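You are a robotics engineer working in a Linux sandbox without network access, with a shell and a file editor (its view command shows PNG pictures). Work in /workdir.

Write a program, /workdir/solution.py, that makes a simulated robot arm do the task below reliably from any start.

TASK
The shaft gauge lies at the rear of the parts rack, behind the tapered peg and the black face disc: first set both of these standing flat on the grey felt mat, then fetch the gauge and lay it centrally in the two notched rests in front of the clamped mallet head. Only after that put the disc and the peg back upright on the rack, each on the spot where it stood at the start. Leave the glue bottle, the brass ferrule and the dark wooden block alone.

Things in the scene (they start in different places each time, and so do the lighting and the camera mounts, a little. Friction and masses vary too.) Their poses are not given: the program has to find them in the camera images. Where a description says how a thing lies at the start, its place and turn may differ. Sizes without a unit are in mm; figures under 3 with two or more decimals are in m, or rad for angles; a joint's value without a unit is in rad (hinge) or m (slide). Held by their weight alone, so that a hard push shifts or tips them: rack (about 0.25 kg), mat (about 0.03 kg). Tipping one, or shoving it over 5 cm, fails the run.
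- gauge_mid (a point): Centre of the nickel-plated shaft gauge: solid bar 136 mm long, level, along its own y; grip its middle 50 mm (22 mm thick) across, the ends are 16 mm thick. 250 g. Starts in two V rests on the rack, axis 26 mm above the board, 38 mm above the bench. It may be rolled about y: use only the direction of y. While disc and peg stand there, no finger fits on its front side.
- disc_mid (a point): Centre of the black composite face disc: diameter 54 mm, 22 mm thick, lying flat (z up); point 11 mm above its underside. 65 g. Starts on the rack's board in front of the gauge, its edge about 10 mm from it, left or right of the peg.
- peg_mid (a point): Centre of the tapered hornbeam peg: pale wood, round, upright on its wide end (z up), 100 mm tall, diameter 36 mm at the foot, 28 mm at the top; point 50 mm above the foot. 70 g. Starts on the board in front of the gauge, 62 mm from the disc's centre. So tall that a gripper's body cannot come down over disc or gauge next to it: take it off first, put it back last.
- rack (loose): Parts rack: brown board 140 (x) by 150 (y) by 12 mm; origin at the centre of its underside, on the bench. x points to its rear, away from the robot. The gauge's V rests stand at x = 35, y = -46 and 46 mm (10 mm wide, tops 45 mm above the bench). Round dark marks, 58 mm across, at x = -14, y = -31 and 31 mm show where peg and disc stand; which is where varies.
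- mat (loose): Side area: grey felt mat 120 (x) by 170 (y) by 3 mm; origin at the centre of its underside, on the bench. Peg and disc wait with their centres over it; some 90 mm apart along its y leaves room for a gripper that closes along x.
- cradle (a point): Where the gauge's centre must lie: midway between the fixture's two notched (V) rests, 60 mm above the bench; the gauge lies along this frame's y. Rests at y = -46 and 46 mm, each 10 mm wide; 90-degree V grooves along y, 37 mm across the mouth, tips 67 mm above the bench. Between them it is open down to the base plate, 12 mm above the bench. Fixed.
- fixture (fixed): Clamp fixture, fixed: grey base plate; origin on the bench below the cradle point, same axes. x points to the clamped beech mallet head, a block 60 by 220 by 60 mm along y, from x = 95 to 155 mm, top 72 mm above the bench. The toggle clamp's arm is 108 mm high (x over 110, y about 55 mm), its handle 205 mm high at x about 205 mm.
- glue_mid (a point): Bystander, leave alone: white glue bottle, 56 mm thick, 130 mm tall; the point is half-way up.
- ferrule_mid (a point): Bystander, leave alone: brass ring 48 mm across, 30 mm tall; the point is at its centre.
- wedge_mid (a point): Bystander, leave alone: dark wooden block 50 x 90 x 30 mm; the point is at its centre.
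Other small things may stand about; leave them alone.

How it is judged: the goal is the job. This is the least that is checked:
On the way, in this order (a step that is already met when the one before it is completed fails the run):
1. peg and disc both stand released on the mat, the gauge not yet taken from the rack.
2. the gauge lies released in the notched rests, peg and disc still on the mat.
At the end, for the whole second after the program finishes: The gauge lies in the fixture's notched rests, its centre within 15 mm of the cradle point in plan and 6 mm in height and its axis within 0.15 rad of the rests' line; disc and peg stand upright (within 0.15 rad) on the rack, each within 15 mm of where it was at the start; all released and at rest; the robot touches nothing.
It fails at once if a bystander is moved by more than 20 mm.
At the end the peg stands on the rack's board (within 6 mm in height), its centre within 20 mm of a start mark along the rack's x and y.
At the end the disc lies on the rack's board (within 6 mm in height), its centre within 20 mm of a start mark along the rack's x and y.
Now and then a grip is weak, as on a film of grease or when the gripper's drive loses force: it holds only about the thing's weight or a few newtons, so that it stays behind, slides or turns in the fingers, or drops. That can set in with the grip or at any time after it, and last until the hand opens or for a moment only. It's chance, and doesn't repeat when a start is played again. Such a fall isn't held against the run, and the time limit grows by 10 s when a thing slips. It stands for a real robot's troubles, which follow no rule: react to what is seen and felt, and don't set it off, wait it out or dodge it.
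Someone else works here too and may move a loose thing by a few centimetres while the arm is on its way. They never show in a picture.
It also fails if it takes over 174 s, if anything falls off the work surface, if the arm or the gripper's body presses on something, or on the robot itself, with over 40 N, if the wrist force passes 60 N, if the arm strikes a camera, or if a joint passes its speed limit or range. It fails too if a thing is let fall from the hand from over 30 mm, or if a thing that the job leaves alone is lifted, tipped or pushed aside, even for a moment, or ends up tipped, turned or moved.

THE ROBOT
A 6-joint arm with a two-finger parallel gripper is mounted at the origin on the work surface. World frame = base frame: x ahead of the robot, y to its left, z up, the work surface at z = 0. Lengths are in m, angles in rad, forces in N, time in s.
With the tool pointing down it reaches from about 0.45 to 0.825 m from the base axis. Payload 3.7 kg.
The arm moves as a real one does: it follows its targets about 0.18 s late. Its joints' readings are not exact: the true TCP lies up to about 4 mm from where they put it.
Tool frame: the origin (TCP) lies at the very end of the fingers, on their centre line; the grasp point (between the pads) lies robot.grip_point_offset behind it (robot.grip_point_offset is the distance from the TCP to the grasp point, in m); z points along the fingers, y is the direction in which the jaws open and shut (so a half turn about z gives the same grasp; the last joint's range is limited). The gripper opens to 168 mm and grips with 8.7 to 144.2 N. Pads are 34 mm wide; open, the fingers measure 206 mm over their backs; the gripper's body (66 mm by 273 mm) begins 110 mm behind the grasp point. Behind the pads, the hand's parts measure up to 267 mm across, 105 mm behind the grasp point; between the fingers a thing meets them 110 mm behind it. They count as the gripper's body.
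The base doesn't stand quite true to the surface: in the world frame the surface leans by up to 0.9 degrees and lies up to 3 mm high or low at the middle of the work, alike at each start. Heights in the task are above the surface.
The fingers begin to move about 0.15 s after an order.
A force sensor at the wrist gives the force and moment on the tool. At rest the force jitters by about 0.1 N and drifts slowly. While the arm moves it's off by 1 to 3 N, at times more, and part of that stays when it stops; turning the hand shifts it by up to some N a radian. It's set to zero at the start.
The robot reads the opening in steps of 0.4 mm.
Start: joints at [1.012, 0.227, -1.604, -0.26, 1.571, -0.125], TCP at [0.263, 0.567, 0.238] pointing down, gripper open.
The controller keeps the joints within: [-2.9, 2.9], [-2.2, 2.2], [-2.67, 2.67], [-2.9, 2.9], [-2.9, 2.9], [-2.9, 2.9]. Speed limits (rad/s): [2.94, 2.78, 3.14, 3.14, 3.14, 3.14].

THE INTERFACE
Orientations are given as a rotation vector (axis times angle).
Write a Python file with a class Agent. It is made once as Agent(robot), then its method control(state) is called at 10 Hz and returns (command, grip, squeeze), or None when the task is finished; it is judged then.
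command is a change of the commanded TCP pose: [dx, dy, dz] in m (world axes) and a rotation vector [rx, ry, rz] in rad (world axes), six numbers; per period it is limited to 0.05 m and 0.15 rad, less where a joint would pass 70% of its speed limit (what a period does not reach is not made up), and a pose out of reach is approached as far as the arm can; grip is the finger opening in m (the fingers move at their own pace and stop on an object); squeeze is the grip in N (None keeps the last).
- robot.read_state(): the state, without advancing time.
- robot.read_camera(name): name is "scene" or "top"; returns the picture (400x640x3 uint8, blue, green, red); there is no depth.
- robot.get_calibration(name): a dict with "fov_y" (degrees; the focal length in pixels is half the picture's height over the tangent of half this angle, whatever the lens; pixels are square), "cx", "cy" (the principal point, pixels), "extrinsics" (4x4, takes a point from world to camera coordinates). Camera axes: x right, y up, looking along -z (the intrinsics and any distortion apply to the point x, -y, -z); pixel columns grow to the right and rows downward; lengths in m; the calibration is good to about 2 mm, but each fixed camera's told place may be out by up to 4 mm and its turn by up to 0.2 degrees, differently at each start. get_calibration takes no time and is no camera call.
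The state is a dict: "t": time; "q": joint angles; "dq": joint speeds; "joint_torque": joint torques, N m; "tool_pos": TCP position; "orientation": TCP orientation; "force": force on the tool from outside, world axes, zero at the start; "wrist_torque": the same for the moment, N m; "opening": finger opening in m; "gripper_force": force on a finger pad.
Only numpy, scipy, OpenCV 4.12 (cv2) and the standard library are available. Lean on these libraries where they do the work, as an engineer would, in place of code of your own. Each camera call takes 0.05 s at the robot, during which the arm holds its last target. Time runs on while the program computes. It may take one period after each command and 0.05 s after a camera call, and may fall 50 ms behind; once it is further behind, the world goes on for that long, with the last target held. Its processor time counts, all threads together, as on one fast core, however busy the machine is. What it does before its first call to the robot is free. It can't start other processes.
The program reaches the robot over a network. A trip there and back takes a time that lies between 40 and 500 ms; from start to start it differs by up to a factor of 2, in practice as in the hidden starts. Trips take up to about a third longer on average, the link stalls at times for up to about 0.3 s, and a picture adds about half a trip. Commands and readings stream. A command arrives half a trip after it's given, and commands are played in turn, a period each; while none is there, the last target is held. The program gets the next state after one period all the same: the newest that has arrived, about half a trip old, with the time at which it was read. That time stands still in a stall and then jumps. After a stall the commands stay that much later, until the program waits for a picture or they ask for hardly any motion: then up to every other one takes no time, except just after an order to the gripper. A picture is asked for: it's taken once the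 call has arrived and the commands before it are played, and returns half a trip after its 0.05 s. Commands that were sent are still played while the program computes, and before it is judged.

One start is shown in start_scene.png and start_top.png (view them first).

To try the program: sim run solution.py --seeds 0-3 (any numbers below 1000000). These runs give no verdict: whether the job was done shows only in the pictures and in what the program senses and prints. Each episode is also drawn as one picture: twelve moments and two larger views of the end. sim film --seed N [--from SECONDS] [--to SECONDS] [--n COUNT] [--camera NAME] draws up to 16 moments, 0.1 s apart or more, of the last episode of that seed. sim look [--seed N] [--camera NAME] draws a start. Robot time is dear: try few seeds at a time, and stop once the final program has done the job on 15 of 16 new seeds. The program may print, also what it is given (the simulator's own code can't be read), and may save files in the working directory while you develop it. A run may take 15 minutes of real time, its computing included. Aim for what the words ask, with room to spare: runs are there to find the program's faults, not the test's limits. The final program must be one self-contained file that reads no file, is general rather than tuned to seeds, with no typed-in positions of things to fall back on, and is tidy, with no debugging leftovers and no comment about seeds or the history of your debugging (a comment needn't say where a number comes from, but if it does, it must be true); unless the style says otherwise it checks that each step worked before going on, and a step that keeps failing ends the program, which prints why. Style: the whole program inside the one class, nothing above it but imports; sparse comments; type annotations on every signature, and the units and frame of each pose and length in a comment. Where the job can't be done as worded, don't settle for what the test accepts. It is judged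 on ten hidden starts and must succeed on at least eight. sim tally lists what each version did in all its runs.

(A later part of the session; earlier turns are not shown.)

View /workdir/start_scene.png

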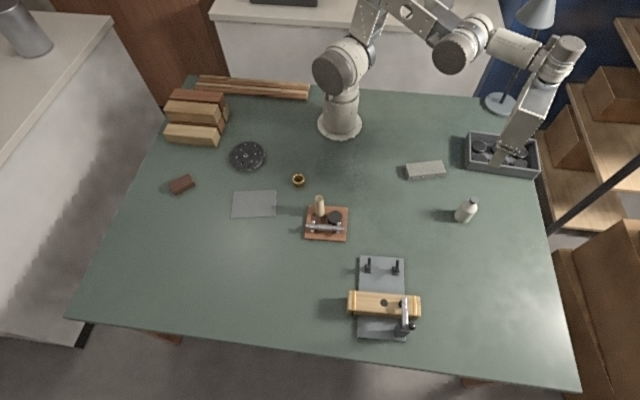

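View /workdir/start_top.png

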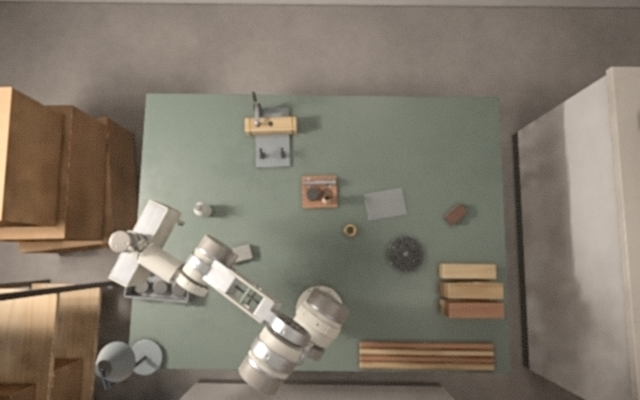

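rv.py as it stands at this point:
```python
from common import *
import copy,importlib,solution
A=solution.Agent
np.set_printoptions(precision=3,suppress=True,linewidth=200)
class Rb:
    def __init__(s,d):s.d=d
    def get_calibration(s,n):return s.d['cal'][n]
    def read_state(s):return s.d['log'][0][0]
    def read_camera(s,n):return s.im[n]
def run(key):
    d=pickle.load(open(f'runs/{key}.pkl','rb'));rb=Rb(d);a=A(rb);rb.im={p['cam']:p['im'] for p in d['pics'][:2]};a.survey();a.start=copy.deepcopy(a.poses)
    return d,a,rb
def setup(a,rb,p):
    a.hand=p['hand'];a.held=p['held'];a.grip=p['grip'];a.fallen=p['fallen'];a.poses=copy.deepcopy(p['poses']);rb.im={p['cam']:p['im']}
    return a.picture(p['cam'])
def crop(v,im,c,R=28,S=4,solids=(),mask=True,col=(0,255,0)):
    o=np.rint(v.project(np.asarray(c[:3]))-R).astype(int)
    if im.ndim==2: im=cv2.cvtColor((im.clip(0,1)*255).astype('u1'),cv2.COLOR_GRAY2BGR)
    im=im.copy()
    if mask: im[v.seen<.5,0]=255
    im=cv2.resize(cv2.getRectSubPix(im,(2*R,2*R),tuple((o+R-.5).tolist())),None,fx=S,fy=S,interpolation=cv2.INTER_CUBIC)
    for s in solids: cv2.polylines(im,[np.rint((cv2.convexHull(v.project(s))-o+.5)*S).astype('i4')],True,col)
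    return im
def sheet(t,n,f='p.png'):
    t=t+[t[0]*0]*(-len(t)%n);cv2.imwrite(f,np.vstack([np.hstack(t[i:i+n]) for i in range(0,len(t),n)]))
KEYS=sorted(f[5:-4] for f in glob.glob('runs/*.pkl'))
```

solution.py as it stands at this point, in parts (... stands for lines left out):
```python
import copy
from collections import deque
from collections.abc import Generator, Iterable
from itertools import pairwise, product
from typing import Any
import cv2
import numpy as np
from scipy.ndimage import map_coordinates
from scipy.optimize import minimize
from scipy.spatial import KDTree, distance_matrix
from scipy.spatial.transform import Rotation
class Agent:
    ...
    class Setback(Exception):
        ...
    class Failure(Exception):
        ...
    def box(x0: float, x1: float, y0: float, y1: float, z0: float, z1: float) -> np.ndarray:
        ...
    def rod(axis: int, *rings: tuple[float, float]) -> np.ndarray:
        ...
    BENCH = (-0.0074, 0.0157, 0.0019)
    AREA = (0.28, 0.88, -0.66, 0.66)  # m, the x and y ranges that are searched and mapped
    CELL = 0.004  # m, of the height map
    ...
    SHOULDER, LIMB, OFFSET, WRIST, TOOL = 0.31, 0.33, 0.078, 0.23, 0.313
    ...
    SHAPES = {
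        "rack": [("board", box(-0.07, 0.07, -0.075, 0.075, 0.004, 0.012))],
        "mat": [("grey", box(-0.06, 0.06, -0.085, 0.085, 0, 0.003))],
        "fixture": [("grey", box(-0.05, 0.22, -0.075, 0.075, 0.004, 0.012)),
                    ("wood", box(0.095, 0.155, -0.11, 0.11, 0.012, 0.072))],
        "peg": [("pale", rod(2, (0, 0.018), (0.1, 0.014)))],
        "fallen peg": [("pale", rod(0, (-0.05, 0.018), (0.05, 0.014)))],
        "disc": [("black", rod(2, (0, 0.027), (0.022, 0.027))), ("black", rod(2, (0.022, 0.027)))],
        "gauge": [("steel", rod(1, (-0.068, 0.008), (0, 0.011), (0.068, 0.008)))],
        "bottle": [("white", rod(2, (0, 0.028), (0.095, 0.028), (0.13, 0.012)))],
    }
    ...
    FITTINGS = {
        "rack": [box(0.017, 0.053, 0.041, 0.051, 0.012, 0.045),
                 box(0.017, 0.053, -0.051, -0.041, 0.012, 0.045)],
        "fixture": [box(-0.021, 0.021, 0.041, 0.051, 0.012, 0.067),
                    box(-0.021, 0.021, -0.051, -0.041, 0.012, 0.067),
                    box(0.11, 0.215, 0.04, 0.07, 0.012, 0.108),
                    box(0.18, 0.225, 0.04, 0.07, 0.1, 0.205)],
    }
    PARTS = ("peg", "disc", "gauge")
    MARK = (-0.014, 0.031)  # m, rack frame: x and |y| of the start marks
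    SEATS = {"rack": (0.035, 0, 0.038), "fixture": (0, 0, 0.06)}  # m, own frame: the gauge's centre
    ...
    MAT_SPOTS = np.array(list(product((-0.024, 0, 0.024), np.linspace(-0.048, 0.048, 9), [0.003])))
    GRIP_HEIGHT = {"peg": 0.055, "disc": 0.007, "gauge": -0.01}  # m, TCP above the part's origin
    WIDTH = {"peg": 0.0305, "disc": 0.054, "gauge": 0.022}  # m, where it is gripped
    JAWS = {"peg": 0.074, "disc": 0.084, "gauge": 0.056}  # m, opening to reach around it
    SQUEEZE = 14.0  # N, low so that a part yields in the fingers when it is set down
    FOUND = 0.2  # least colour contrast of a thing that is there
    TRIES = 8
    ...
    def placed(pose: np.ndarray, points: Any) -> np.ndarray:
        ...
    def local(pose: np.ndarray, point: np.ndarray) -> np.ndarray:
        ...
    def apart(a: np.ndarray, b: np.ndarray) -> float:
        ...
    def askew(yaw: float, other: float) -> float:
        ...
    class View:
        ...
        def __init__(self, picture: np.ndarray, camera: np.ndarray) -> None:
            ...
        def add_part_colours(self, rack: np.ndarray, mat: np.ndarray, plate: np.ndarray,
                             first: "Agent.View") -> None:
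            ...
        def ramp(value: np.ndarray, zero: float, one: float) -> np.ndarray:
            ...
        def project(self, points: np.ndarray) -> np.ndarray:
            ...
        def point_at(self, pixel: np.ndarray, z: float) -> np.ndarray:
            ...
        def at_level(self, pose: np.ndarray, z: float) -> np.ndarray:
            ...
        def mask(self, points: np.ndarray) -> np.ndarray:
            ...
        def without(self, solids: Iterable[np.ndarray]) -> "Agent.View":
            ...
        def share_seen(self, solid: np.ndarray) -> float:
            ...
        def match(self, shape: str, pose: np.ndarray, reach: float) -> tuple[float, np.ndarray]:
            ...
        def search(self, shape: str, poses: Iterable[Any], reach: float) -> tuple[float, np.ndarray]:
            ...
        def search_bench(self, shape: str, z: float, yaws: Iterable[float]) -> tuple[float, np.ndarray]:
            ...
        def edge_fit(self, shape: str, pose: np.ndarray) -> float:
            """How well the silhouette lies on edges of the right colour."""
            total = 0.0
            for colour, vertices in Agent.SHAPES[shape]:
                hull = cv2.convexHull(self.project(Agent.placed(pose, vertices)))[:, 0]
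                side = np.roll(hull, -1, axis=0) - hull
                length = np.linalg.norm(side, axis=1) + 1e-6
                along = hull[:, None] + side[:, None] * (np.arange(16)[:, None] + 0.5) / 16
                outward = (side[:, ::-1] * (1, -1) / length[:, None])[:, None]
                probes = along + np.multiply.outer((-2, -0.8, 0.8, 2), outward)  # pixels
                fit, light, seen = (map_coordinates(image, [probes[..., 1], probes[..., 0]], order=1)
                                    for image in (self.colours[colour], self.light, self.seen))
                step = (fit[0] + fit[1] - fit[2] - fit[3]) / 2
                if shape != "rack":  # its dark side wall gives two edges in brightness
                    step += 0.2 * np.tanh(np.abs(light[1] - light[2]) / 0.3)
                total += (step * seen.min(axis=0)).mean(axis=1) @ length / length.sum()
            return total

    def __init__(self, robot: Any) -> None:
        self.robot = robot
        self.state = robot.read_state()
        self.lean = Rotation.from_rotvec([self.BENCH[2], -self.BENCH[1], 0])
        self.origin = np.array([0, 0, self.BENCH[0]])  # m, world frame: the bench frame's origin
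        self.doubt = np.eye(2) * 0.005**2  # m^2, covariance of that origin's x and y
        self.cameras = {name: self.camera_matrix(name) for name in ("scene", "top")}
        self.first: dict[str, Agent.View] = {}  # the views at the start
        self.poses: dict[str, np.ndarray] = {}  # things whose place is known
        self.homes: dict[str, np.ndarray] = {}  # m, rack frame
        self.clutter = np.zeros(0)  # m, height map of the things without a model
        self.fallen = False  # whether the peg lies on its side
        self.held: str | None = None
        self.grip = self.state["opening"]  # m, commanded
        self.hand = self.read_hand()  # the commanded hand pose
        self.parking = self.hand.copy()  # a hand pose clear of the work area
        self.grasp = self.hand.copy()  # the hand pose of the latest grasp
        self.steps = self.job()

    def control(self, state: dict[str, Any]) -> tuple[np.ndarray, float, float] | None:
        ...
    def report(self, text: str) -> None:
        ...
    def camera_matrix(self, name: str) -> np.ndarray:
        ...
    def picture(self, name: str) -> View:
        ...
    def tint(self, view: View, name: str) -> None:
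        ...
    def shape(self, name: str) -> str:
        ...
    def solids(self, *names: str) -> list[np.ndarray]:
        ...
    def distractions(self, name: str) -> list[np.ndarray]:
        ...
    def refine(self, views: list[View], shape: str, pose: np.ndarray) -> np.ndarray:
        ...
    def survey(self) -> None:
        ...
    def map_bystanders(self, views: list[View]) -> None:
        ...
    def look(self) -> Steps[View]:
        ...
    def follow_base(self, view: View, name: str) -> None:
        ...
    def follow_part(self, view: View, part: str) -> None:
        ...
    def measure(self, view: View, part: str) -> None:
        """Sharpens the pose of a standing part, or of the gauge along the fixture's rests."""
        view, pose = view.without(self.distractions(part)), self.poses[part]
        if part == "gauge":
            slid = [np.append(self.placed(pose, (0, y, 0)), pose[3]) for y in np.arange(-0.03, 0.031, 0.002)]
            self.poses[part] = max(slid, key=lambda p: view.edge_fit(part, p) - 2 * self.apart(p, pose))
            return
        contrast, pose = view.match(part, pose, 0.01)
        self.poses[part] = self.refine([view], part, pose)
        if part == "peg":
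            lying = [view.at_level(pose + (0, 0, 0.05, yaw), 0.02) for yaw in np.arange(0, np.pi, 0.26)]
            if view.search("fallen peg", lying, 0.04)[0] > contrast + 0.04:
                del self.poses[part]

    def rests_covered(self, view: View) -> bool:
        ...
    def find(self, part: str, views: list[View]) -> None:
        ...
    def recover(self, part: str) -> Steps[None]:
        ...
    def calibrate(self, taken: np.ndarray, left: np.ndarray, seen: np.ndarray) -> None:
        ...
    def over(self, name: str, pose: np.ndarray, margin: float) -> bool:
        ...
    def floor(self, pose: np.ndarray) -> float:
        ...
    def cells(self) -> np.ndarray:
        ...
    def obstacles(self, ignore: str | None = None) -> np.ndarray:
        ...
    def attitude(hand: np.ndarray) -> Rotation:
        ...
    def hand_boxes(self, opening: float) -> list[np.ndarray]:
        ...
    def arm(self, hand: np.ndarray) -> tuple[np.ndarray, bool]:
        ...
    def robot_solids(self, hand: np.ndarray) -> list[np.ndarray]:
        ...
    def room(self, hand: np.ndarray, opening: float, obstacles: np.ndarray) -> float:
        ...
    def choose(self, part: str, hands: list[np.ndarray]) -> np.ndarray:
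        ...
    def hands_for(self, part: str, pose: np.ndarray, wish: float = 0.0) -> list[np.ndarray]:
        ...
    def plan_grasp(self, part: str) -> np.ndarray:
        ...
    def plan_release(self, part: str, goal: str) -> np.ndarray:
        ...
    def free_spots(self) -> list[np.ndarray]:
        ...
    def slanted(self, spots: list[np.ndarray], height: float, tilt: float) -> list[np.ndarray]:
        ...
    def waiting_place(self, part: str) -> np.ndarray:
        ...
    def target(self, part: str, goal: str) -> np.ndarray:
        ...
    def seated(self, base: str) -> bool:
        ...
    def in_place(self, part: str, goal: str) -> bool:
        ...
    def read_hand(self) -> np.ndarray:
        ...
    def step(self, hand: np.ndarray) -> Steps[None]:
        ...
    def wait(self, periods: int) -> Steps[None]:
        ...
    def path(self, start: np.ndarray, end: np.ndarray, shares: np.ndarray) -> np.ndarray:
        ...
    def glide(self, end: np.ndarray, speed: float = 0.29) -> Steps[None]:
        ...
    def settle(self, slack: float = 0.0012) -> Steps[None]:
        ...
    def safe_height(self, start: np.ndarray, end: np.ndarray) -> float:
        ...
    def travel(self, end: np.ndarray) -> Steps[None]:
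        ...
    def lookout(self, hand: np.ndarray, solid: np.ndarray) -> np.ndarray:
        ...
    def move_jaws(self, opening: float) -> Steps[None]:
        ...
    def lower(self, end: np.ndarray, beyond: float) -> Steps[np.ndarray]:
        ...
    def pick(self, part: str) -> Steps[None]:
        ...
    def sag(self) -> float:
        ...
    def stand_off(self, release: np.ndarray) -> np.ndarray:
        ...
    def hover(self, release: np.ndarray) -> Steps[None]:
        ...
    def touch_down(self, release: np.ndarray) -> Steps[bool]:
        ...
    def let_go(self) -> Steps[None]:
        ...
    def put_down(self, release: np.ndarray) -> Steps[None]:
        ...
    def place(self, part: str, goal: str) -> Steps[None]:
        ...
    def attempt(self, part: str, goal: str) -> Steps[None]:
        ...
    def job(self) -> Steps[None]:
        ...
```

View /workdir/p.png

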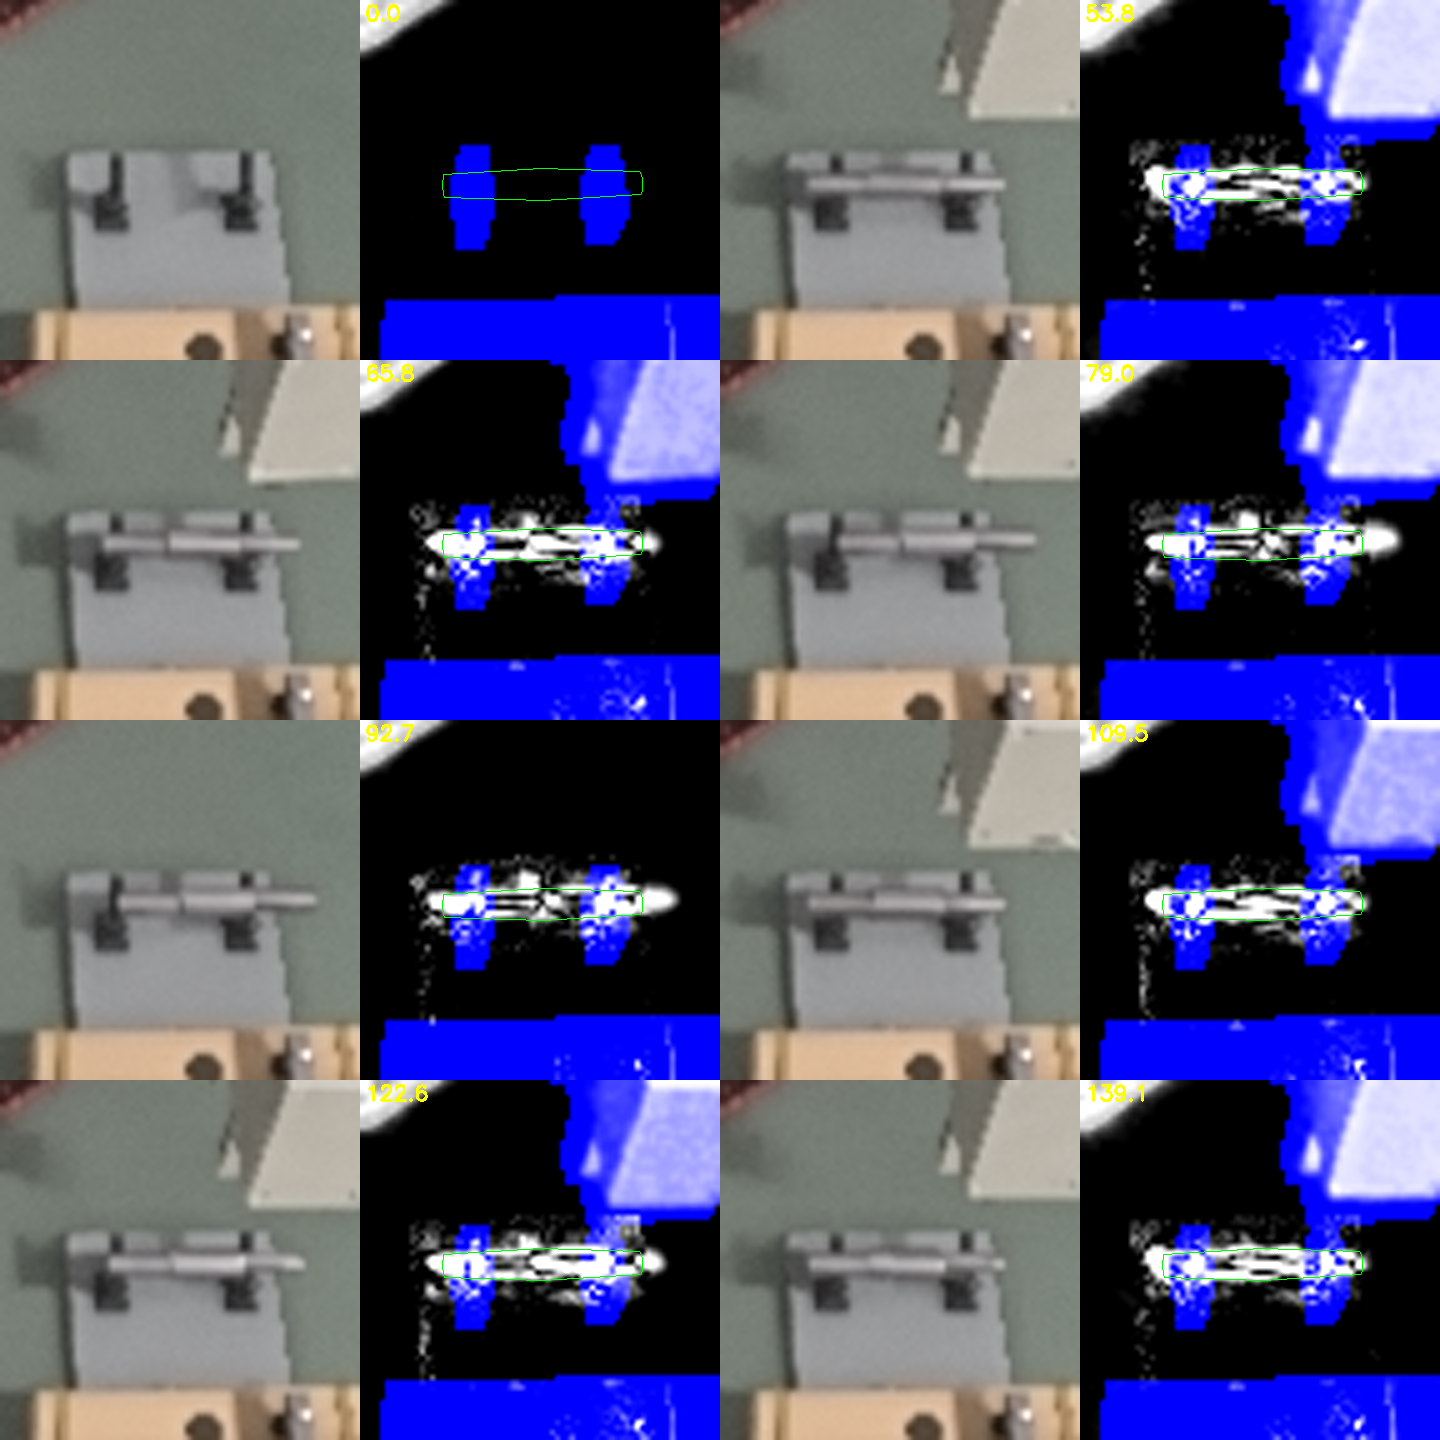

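```bash
cd /workdir && cat > t_ax.py <<'E'
from rv import *
S=[]
for k in KEYS:
    d,a,rb=run(k);n=0
    for i,p in enumerate(d['pics']):
        if p['cam']!='scene' or 'gauge' not in p['poses'] or not p['poses']: continue
        a.poses=copy.deepcopy(p['poses'])
        if not a.seated('fixture'): continue
        n+=1
        prev=d['pics'][i-1]
        if not (prev['held']=='gauge' or 'gauge' not in prev['poses'] or A.apart(prev['poses']['gauge'],p['poses']['gauge'])>.008 and A.apart(p['poses']['gauge'],a.target('gauge','fixture'))<.001 or n==3): continue
        v=setup(a,rb,p);a.tint(v,'scene');c=a.target('gauge','fixture');a.poses['gauge']=c
        S.append(dict(k=k,t=p['t'],v=v,vm=v.without(a.distractions('gauge')),first=a.first['scene'],c=c,im=p['im']))
def strip(s,img):
    g=np.stack(np.meshgrid(np.arange(-.024,.0241,.0005),np.arange(-.11,.1101,.0005),0.,indexing='ij'),-1)[:,:,0]
    return cv2.remap(img,s['v'].project(A.placed(s['c'],g)),None,cv2.INTER_CUBIC)
if __name__=='__main__':
    T=[]
    for s in S:
        x=strip(s,s['im']);y=strip(s,s['v'].light-s['first'].light)
        y=cv2.cvtColor((128+y*200).clip(0,255).astype('u1'),cv2.COLOR_GRAY2BGR)
        for z in(x,y):
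            for u in(220-136,220+136): cv2.line(z,(u,0),(u,20),(0,255,0))
        cv2.putText(x,'%s %.0f'%(s['k'],s['t']),(150,14),0,.45,(0,255,255));T.append(np.hstack([x,y]))
    print(len(T));sheet(T[:34],2);sheet(T[34:],2,'q.png')
E
python3 t_ax.py
```

View /workdir/p.png

```text
47
```

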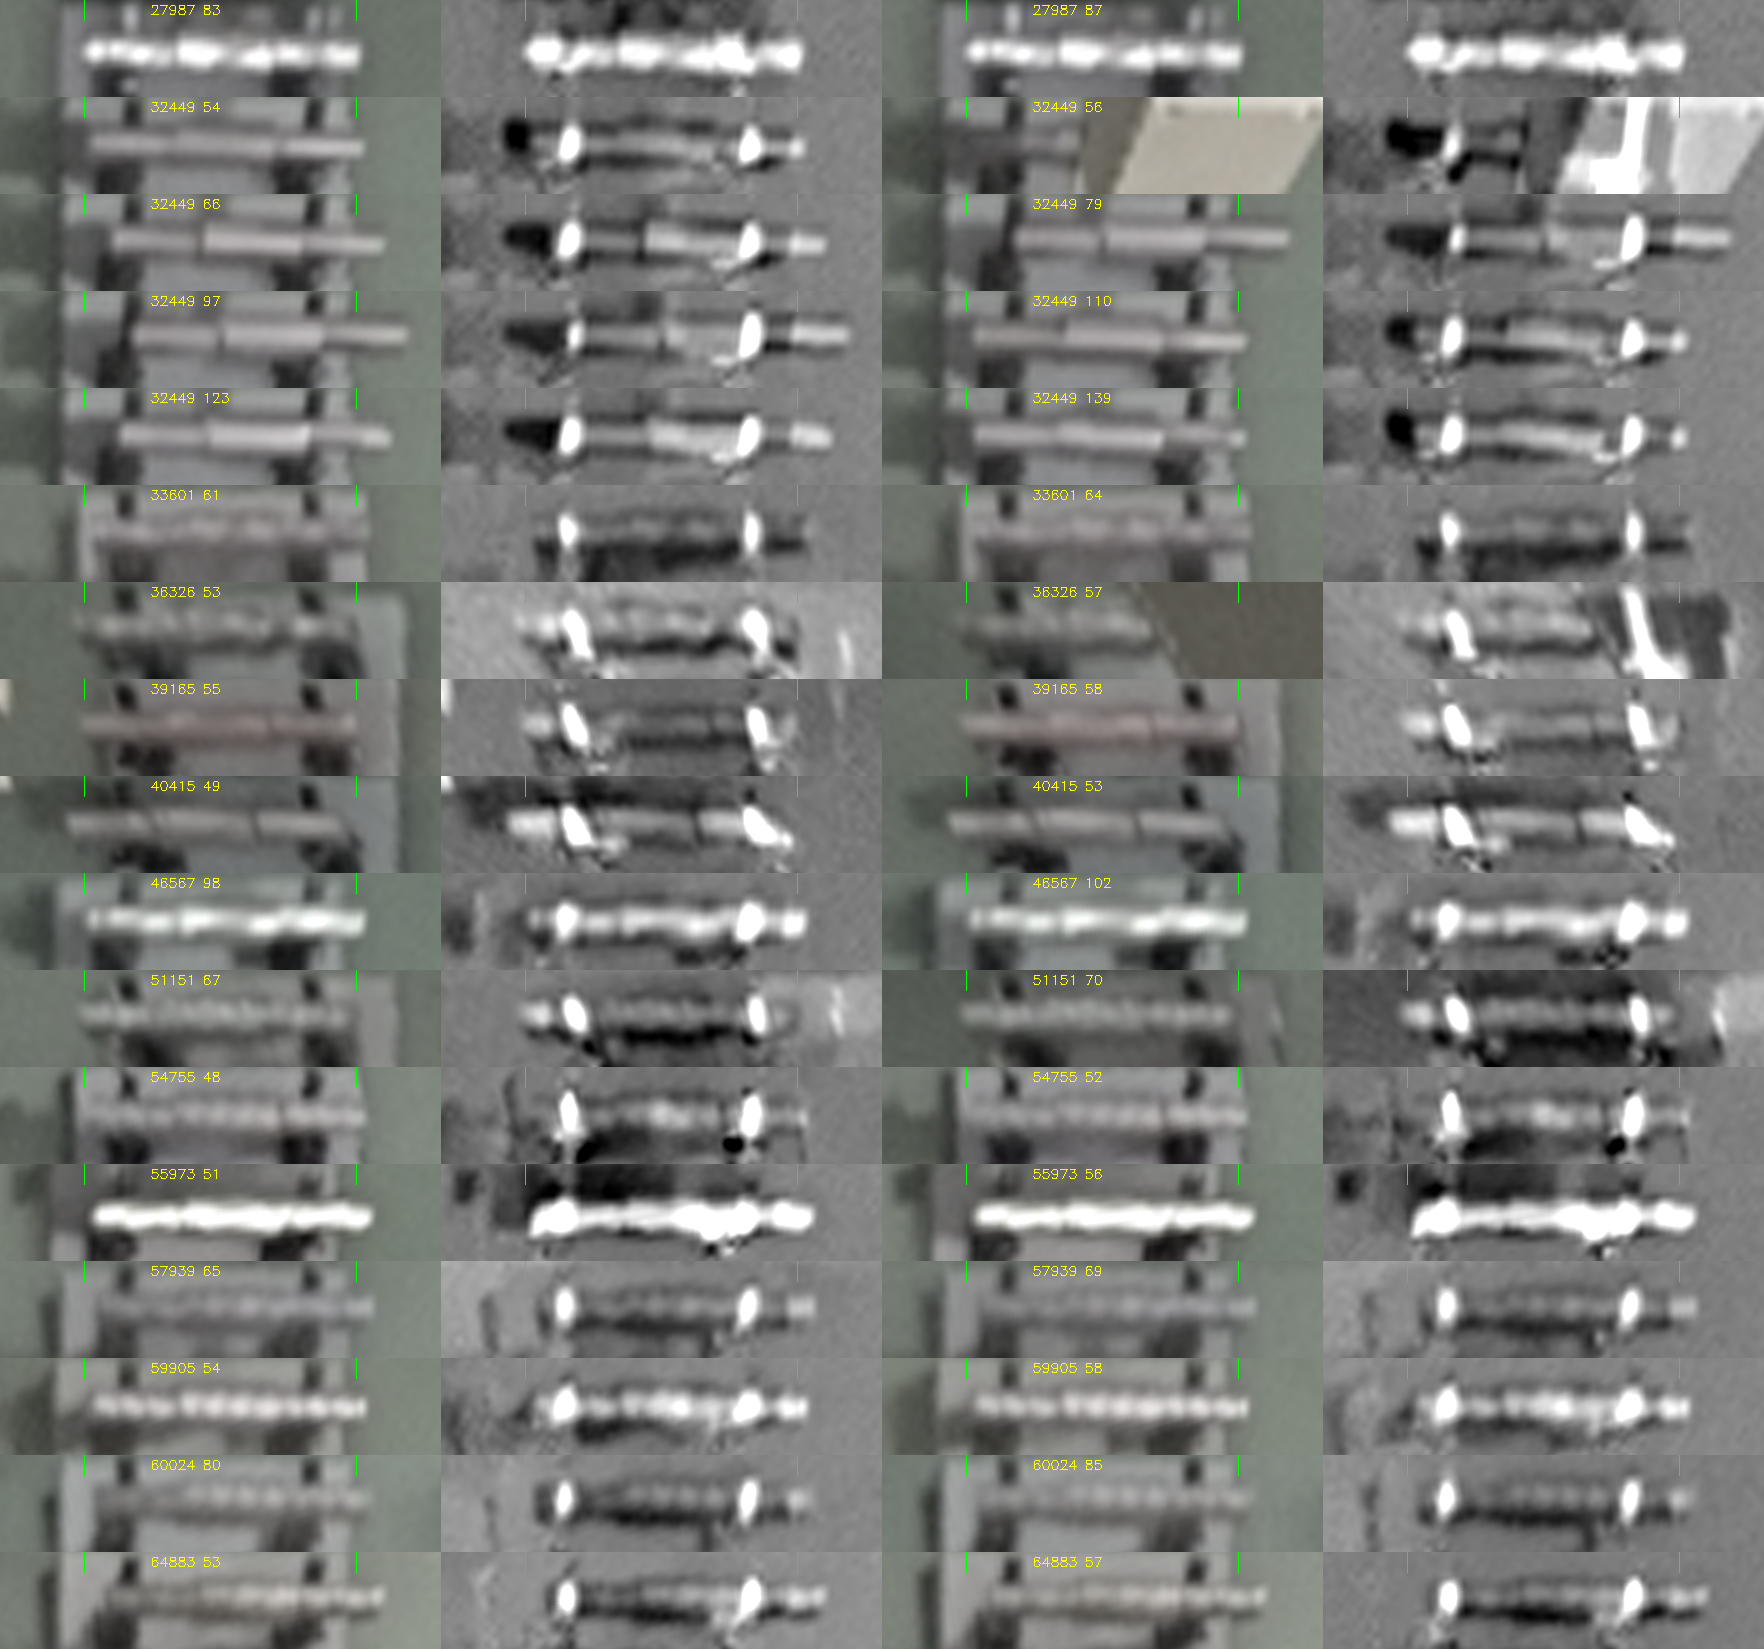

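```bash
cd /workdir && cat > t_ax2.py <<'E'
from t_ax import *
ys=np.arange(-.11,.1101,.001)
def samp(s,img,x):
    return map_coordinates(img,s['v'].project(A.placed(s['c'],np.c_[0*ys+x,ys,0*ys]))[:,::-1].T,order=1)
from scipy.ndimage import map_coordinates
def prof(s,mode):
    img=s['v'].light-(s['first'].light if mode&1 else 0)
    c=(samp(s,img,-.003)+samp(s,img,0))/2
    r=c-(samp(s,img,.008) if mode&2 else (samp(s,img,.008)+samp(s,img,-.011))/2)
    return r
def est(r,cap=.15,w=10):
    r=np.clip(r,0,cap)/cap
    k=np.r_[-np.ones(w),np.ones(w),np.zeros(137-2*w),np.ones(w),-np.ones(w)]/w
    sc=np.correlate(r,k,'same')[80:141];o=np.arange(-30,31)
    i=(sc-.004*abs(o)).argmax();far=sc[abs(o-o[i])>6].max()
    return o[i],sc[i],sc[i]-far
T=[]
for s in S:
    if s['vm'].share_seen(A.placed(s['c'],A.box(-.01,.01,.06,.09,0,0)))<.3: continue
    old=max(np.arange(-.03,.031,.002),key=lambda y:s['vm'].edge_fit('gauge',np.append(A.placed(s['c'],(0,y,0)),s['c'][3]))-2*abs(y))
    E=[est(prof(s,m)) for m in range(4)]
    print(s['k'],'%4.0f'%s['t'],'old %3.0f'%(old*1000),' | '.join('%3d %.2f %.2f'%e for e in E))
    x=strip(s,s['im'])
    for m,col in((0,(0,0,255)),(1,(255,255,0))):
        for u in(220-136,220+136): cv2.line(x,(u+2*E[m][0],[0,75][m]),(u+2*E[m][0],[25,97][m]),col)
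    cv2.putText(x,'%s %.0f'%(s['k'],s['t']),(150,14),0,.45,(0,255,255));T.append(x)
sheet(T,4)
E
python3 t_ax2.py
```

View /workdir/p.png

```text
27987   83 old   0   0 1.44 0.65 |   0 1.41 0.55 |  -2 0.67 0.05 |  -1 0.71 0.26
27987   87 old   2   0 1.62 0.82 |   0 1.58 0.74 |  -1 0.79 0.31 |  -1 0.79 0.32
32449   54 old -12   3 1.64 0.97 |   5 1.55 0.77 |   4 1.36 0.74 |  16 0.90 0.07
32449   66 old -10  12 1.50 0.76 |  15 1.84 1.18 |  14 0.93 0.15 |  16 1.78 1.15
32449   79 old  26  25 1.41 0.97 |  22 1.38 0.36 |  26 0.95 0.28 |  22 1.44 0.44
32449   97 old  22  26 1.28 0.60 |  21 1.38 0.19 |  26 0.92 0.18 |  21 1.44 0.30
32449  110 old -12   4 1.75 1.11 |   5 1.21 0.49 |   4 1.46 0.79 |  18 1.00 0.08
32449  123 old  14  17 1.59 0.94 |  18 1.87 1.28 |  18 0.92 0.23 |  18 1.82 1.21
32449  139 old -12   4 1.71 1.01 |   5 1.54 0.78 |   3 1.41 0.85 |  16 0.99 0.18
33601   61 old   2   7 0.97 0.13 |   8 1.04 0.22 |   4 1.27 0.43 |   5 1.40 0.64
33601   64 old   2   7 1.16 0.43 |   7 1.22 0.48 |   6 1.30 0.72 |   6 1.36 0.60
36326   53 old   0  -3 1.53 0.88 |  -4 1.65 0.98 |  -2 1.03 0.21 |  -2 1.59 0.89
39165   55 old   0   0 1.50 0.79 |   0 1.41 0.68 |   0 1.27 0.63 |   0 1.24 0.24
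39165   58 old   0  -2 1.68 1.05 |  -1 1.30 0.56 |  -2 1.26 0.57 |  -1 1.21 0.27
40415   49 old  -6 -10 1.11 0.32 | -12 1.46 0.68 |  -8 0.95 0.05 | -10 1.03 -0.00
40415   53 old  -6 -10 1.17 0.35 | -12 1.43 0.62 |  -9 0.96 0.07 | -10 1.03 0.00
46567   98 old   2   1 1.39 0.34 |   2 1.50 0.58 |   6 0.92 0.45 |   3 1.37 0.71
46567  102 old   2   1 1.39 0.38 |   2 1.50 0.61 |   5 0.93 0.25 |   2 1.40 0.62
51151   67 old   0  -3 1.73 1.09 |  -5 1.49 0.97 |  -1 1.54 0.89 |  -4 1.63 1.11
51151   70 old   0  -3 1.65 0.99 |  -4 1.80 1.24 |  -3 1.50 0.83 |  -4 1.71 1.11
54755   48 old   6   3 1.22 0.61 |   3 0.97 0.25 |   4 0.94 0.13 |  -2 1.00 0.34
54755   52 old  -6   3 1.26 0.53 |   2 0.86 0.10 |   5 0.93 0.22 |  -6 0.93 0.24
55973   51 old   6   3 1.22 0.17 |   8 1.78 1.19 |  -2 1.06 0.30 |  13 1.16 0.68
55973   56 old   6   2 1.11 0.03 |   8 1.79 1.17 |  -2 1.08 0.31 |  13 1.20 0.70
57939   65 old   6   9 1.80 1.13 |  10 1.72 1.08 |   8 1.58 0.89 |   8 1.80 1.07
57939   69 old   8   9 1.78 1.20 |  10 1.72 1.12 |   7 1.49 0.86 |   8 1.77 1.10
59905   54 old   4   6 1.28 0.42 |   6 1.84 1.16 |   6 0.87 -0.04 |   7 1.61 0.87
59905   58 old   4   6 1.13 0.31 |   7 1.82 1.34 |   7 0.86 0.04 |   7 1.44 0.85
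60024   80 old   4  10 1.47 0.86 |  10 1.35 0.51 |   7 1.67 1.07 |  10 1.47 0.79
60024   85 old   6   7 1.71 1.12 |   8 1.60 0.90 |   5 1.57 0.90 |   7 1.65 1.05
64883   53 old  12  15 1.08 0.26 |  16 1.88 1.23 |  14 0.93 0.13 |  16 1.83 1.28
64883   57 old  12  15 0.92 0.09 |  15 1.87 1.34 |  15 0.94 0.13 |  16 1.88 1.19
67626   92 old  -4  -7 1.14 0.47 |  -9 1.40 0.62 |   5 0.67 0.21 | -17 1.20 0.39
67626   98 old  -4  -8 1.12 0.43 |  -9 1.49 0.75 |   4 0.64 0.13 | -18 1.13 0.37
71620   50 old   0  -1 1.65 0.86 |  -2 1.72 0.94 |  -2 1.48 0.97 |  -5 1.36 0.55
71620   54 old  -2  -3 1.58 1.02 |  -3 1.75 0.98 |  -4 1.37 0.71 |  -6 1.74 1.13
71949   79 old   2   6 0.94 0.16 | -13 0.76 0.17 |   4 1.00 0.28 |   3 1.25 0.67
71949   83 old   2   6 1.23 0.65 |   7 0.92 0.33 |   4 1.33 0.68 |   4 1.58 1.05
74835   45 old  -2  -4 1.36 0.62 |  -4 1.53 1.02 |  -5 0.96 0.18 |  -2 1.36 0.67
74835   50 old  -4  -5 1.27 0.42 |  -5 1.44 0.77 |  -6 0.91 0.16 |  -2 1.25 0.65
85479   58 old  10   8 1.42 0.79 |   8 1.36 0.75 |   8 1.36 0.81 |   6 1.43 0.64
85479   61 old  12   7 1.42 0.72 |   7 1.39 0.67 |   8 1.32 0.85 |   6 1.40 0.63
85479   71 old   0  -2 1.56 0.90 |  -2 1.29 0.46 |  -2 1.02 0.06 |  -5 1.14 0.35
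97882   84 old   0   0 1.47 0.62 |   0 1.38 0.59 |   2 1.35 0.73 |  24 0.75 0.10
97882   89 old   0   3 1.20 0.66 |   3 1.11 0.40 |   1 1.50 0.76 |   0 0.64 -0.09
```

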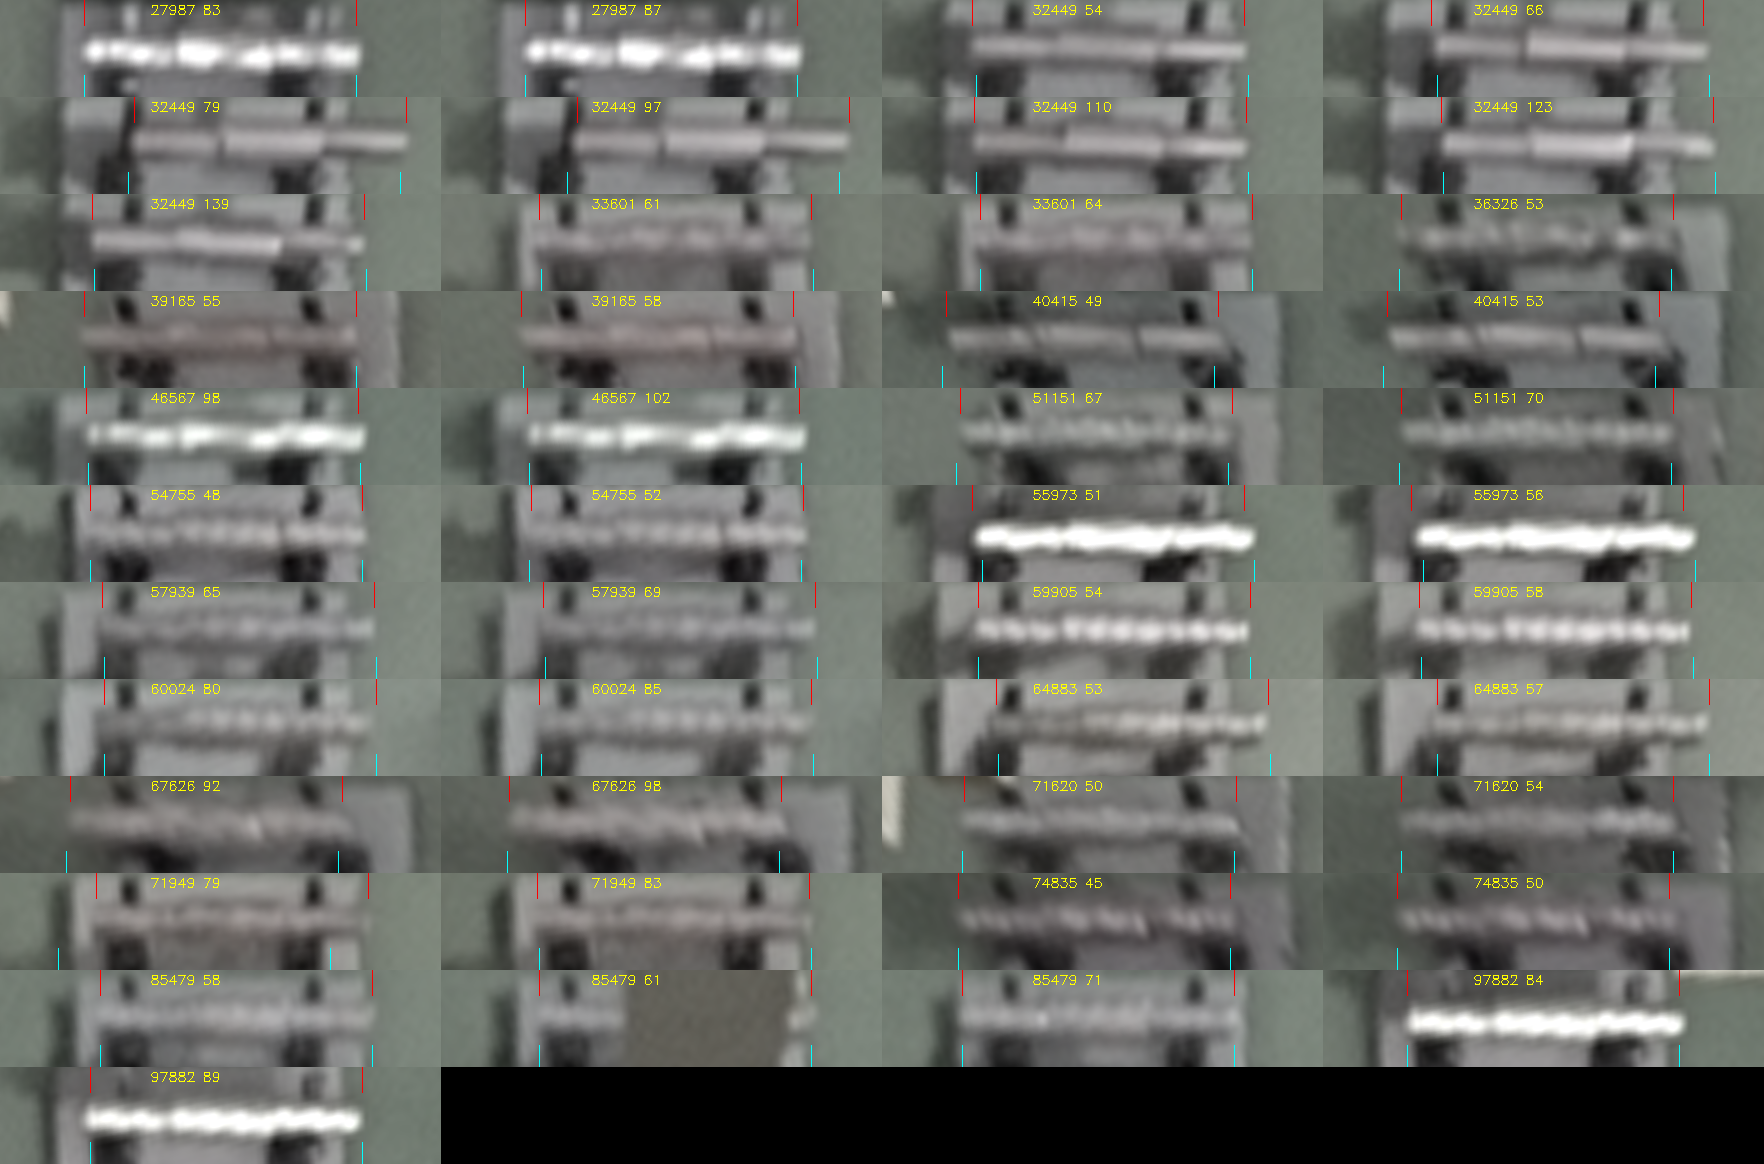

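```bash
cd /workdir && python3 - <<'E'
exec(open('ed.py').read())
rep('''            return total

''','''            return total

        def gauge_shift(self, pose: np.ndarray, first: "Agent.View") -> float:
            """How far (m) the gauge lies along its axis from `pose`, by the ends of its bright crest."""
            ends = np.repeat([-0.1, 0.1, 0, 0.1, -0.1], [10, 10, 117, 10, 10])  # a sample per mm
            lines = [[(x, y / 1000, 0.006) for y in range(-108, 109)] for x in (-0.006, 0.0035, 0.013)]
            pixels = self.project(Agent.placed(pose, lines))
            shifts = np.linspace(-0.03, 0.03, 61)
            fit = -8 * np.abs(shifts)
            for light in (self.light, self.light - first.light):
                far, crest, near = cv2.remap(light, pixels, None, cv2.INTER_LINEAR)
                fit += np.correlate(self.ramp(crest - (far + near) / 2, 0, 0.15), ends)
            return shifts[fit.argmax()]

''')
between('''        view, pose = view.without(self.distractions(part)), self.poses[part]''','''        contrast, pose = view.match(part, pose, 0.01)''','''        view, pose = view.without(self.distractions(part)), self.poses[part]
        if part == "gauge":
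            pose[:3] = self.placed(pose, (0, view.gauge_shift(pose, self.first["scene"]), 0))
            return
''')
save()
E
awk 'length>110' solution.py
python3 - <<'E'
from t_ax import *
for s in S:
    if s['vm'].share_seen(A.placed(s['c'],A.box(-.01,.01,.06,.09,0,0)))<.3: continue
    print(s['k'],'%4.0f'%s['t'],'y %.2f'%s['c'][1],[round(1000*(s['v'].gauge_shift(s['c']+(dx,0,0,dy),s['first']))) for dx,dy in((0,0),(.003,0),(-.003,0),(0,.03),(0,-.03))])
E
```

```text
27987   83 y 0.31 [0, 2, 0, 0, 0]
27987   87 y 0.31 [0, 0, 1, 0, 0]
32449   54 y 0.22 [3, 3, 3, 3, 3]
32449   66 y 0.22 [13, 13, 12, 13, 13]
32449   79 y 0.22 [23, -21, 24, 22, -20]
32449   97 y 0.22 [23, -21, 24, 22, -20]
32449  110 y 0.22 [3, 3, 2, 3, 2]
32449  123 y 0.22 [16, 15, 16, 15, 16]
32449  139 y 0.22 [3, 4, 3, 3, 3]
33601   61 y 0.11 [7, -18, 7, 10, 6]
33601   64 y 0.11 [7, 17, 6, 9, 6]
36326   53 y -0.35 [0, 9, -3, 9, 0]
39165   55 y -0.29 [2, -1, 1, 4, 0]
39165   58 y -0.29 [1, 0, 0, 3, 0]
40415   49 y -0.31 [-7, -3, -9, -6, -7]
40415   53 y -0.31 [-8, -2, -9, -5, -7]
46567   98 y 0.32 [1, 3, 1, 2, 1]
46567  102 y 0.32 [1, 3, 1, 3, 1]
51151   67 y -0.20 [-1, 24, -2, 0, -1]
51151   70 y -0.20 [-1, 25, -2, 1, -3]
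54755   48 y 0.22 [4, 7, 3, 5, 4]
54755   52 y 0.22 [4, 5, 2, 4, 3]
55973   51 y 0.38 [3, 1, 6, 2, 5]
55973   56 y 0.38 [4, 1, 6, 2, 5]
57939   65 y 0.30 [8, 8, 8, 8, 8]
57939   69 y 0.30 [8, 8, 8, 8, 8]
59905   54 y 0.40 [4, 3, 5, 4, 4]
59905   58 y 0.40 [5, 3, 5, 4, 5]
60024   80 y 0.35 [8, -24, 9, 8, 12]
60024   85 y 0.35 [6, -23, 7, 7, 7]
64883   53 y 0.33 [13, -22, 14, 13, 3]
64883   57 y 0.33 [13, -21, 14, 14, 3]
67626   92 y -0.36 [-4, 6, -6, -4, -5]
67626   98 y -0.36 [-5, 5, -6, -4, -6]
71620   50 y -0.30 [2, 10, 0, 2, 2]
71620   54 y -0.30 [0, 12, -1, 0, 0]
71949   79 y 0.17 [10, 13, 5, 11, -17]
71949   83 y 0.17 [7, -20, 5, 10, 7]
74835   45 y -0.32 [-1, 1, -1, 0, -1]
74835   50 y -0.32 [-2, 1, -1, 0, -2]
85479   58 y 0.19 [7, 8, 9, 8, 7]
85479   61 y 0.19 [7, 6, 8, 9, 6]
85479   71 y 0.19 [-2, 3, -2, 0, -3]
97882   84 y 0.35 [1, 2, 0, 1, 0]
97882   89 y 0.35 [2, 2, 1, 1, 2]
```

```bash
cd /workdir && python3 - <<'E'
exec(open('ed.py').read())
between('''            ends = np.repeat(''','''    def __init__(self, robot''','''            grid = [[(x, y, 6) for y in range(-108, 109)] for x in range(-14, 18)]  # mm, in the pose's frame
            pixels = self.project(Agent.placed(pose, np.array(grid) / 1000))
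            bar = np.float32([np.repeat([-0.1, 0.1, 0.005, 0.1, -0.1], [10, 10, 117, 10, 10])])
            shifts = np.linspace(-0.03, 0.03, 61)
            fit = -8 * np.abs(shifts)
            for light in (self.light, self.light - first.light):
                strip = cv2.remap(light, pixels, None, cv2.INTER_LINEAR)
                crest = self.ramp(strip[10:-10] - (strip[:-20] + strip[20:]) / 2, 0, 0.15)
                fit = fit + cv2.matchTemplate(crest, bar, cv2.TM_CCORR)
            return shifts[fit.max(axis=0).argmax()]

''')
save()
E
awk 'length>110' solution.py
python3 - <<'E'
from t_ax import *
for s in S:
    if s['vm'].share_seen(A.placed(s['c'],A.box(-.01,.01,.06,.09,0,0)))<.3: continue
    print(s['k'],'%4.0f'%s['t'],'y %.2f'%s['c'][1],[round(1000*(s['v'].gauge_shift(s['c']+(dx,0,0,dy),s['first']))) for dx,dy in((0,0),(.004,0),(-.004,0),(0,.03),(0,-.03))])
E
```

```text
27987   83 y 0.31 [0, 1, 0, 1, 2]
27987   87 y 0.31 [0, 1, 0, 0, 1]
32449   54 y 0.22 [3, 4, 3, 3, 3]
32449   66 y 0.22 [13, 13, 12, 13, 13]
32449   79 y 0.22 [22, 24, 22, 21, 23]
32449   97 y 0.22 [22, 24, 22, 21, 23]
32449  110 y 0.22 [3, 3, 2, 3, 3]
32449  123 y 0.22 [16, 17, 16, 14, 17]
32449  139 y 0.22 [3, 4, 3, 3, 3]
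33601   61 y 0.11 [7, 7, 7, 9, 7]
33601   64 y 0.11 [7, 7, 7, 8, 7]
36326   53 y -0.35 [-2, -2, -2, 0, -2]
39165   55 y -0.29 [2, 2, 1, 2, 1]
39165   58 y -0.29 [1, 1, 0, 2, 0]
40415   49 y -0.31 [-7, -7, -8, -8, -8]
40415   53 y -0.31 [-7, -6, -8, -9, -8]
46567   98 y 0.32 [3, 3, 1, 3, 1]
46567  102 y 0.32 [3, 3, 1, 3, 1]
51151   67 y -0.20 [-2, -2, -1, 0, -2]
51151   70 y -0.20 [-2, -2, -2, -2, -1]
54755   48 y 0.22 [6, 6, 4, 6, 2]
54755   52 y 0.22 [4, 4, 4, 4, 4]
55973   51 y 0.38 [6, 6, 6, 3, 8]
55973   56 y 0.38 [6, 6, 6, 3, 2]
57939   65 y 0.30 [8, 8, 8, 8, 8]
57939   69 y 0.30 [8, 8, 8, 8, 8]
59905   54 y 0.40 [4, 3, 5, 4, 4]
59905   58 y 0.40 [4, 3, 5, 4, 3]
60024   80 y 0.35 [9, 8, 9, 8, 9]
60024   85 y 0.35 [7, 6, 7, 7, 6]
64883   53 y 0.33 [14, 13, 14, 13, 15]
64883   57 y 0.33 [13, 13, 13, 14, 13]
67626   92 y -0.36 [-6, -6, -6, -6, -5]
67626   98 y -0.36 [-6, -6, -6, -6, -5]
71620   50 y -0.30 [1, 1, 1, 0, 1]
71620   54 y -0.30 [-1, -1, -1, -2, 0]
71949   79 y 0.17 [9, 9, 9, 12, 6]
71949   83 y 0.17 [7, 7, 7, 11, 6]
74835   45 y -0.32 [-1, -1, -1, 0, 0]
74835   50 y -0.32 [-2, -2, -2, 0, 0]
85479   58 y 0.19 [7, 7, 7, 8, 8]
85479   61 y 0.19 [7, 7, 7, 9, 9]
85479   71 y 0.19 [-2, -3, -2, -1, -3]
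97882   84 y 0.35 [0, 0, 0, 0, 0]
97882   89 y 0.35 [2, 0, 1, 1, 2]
```

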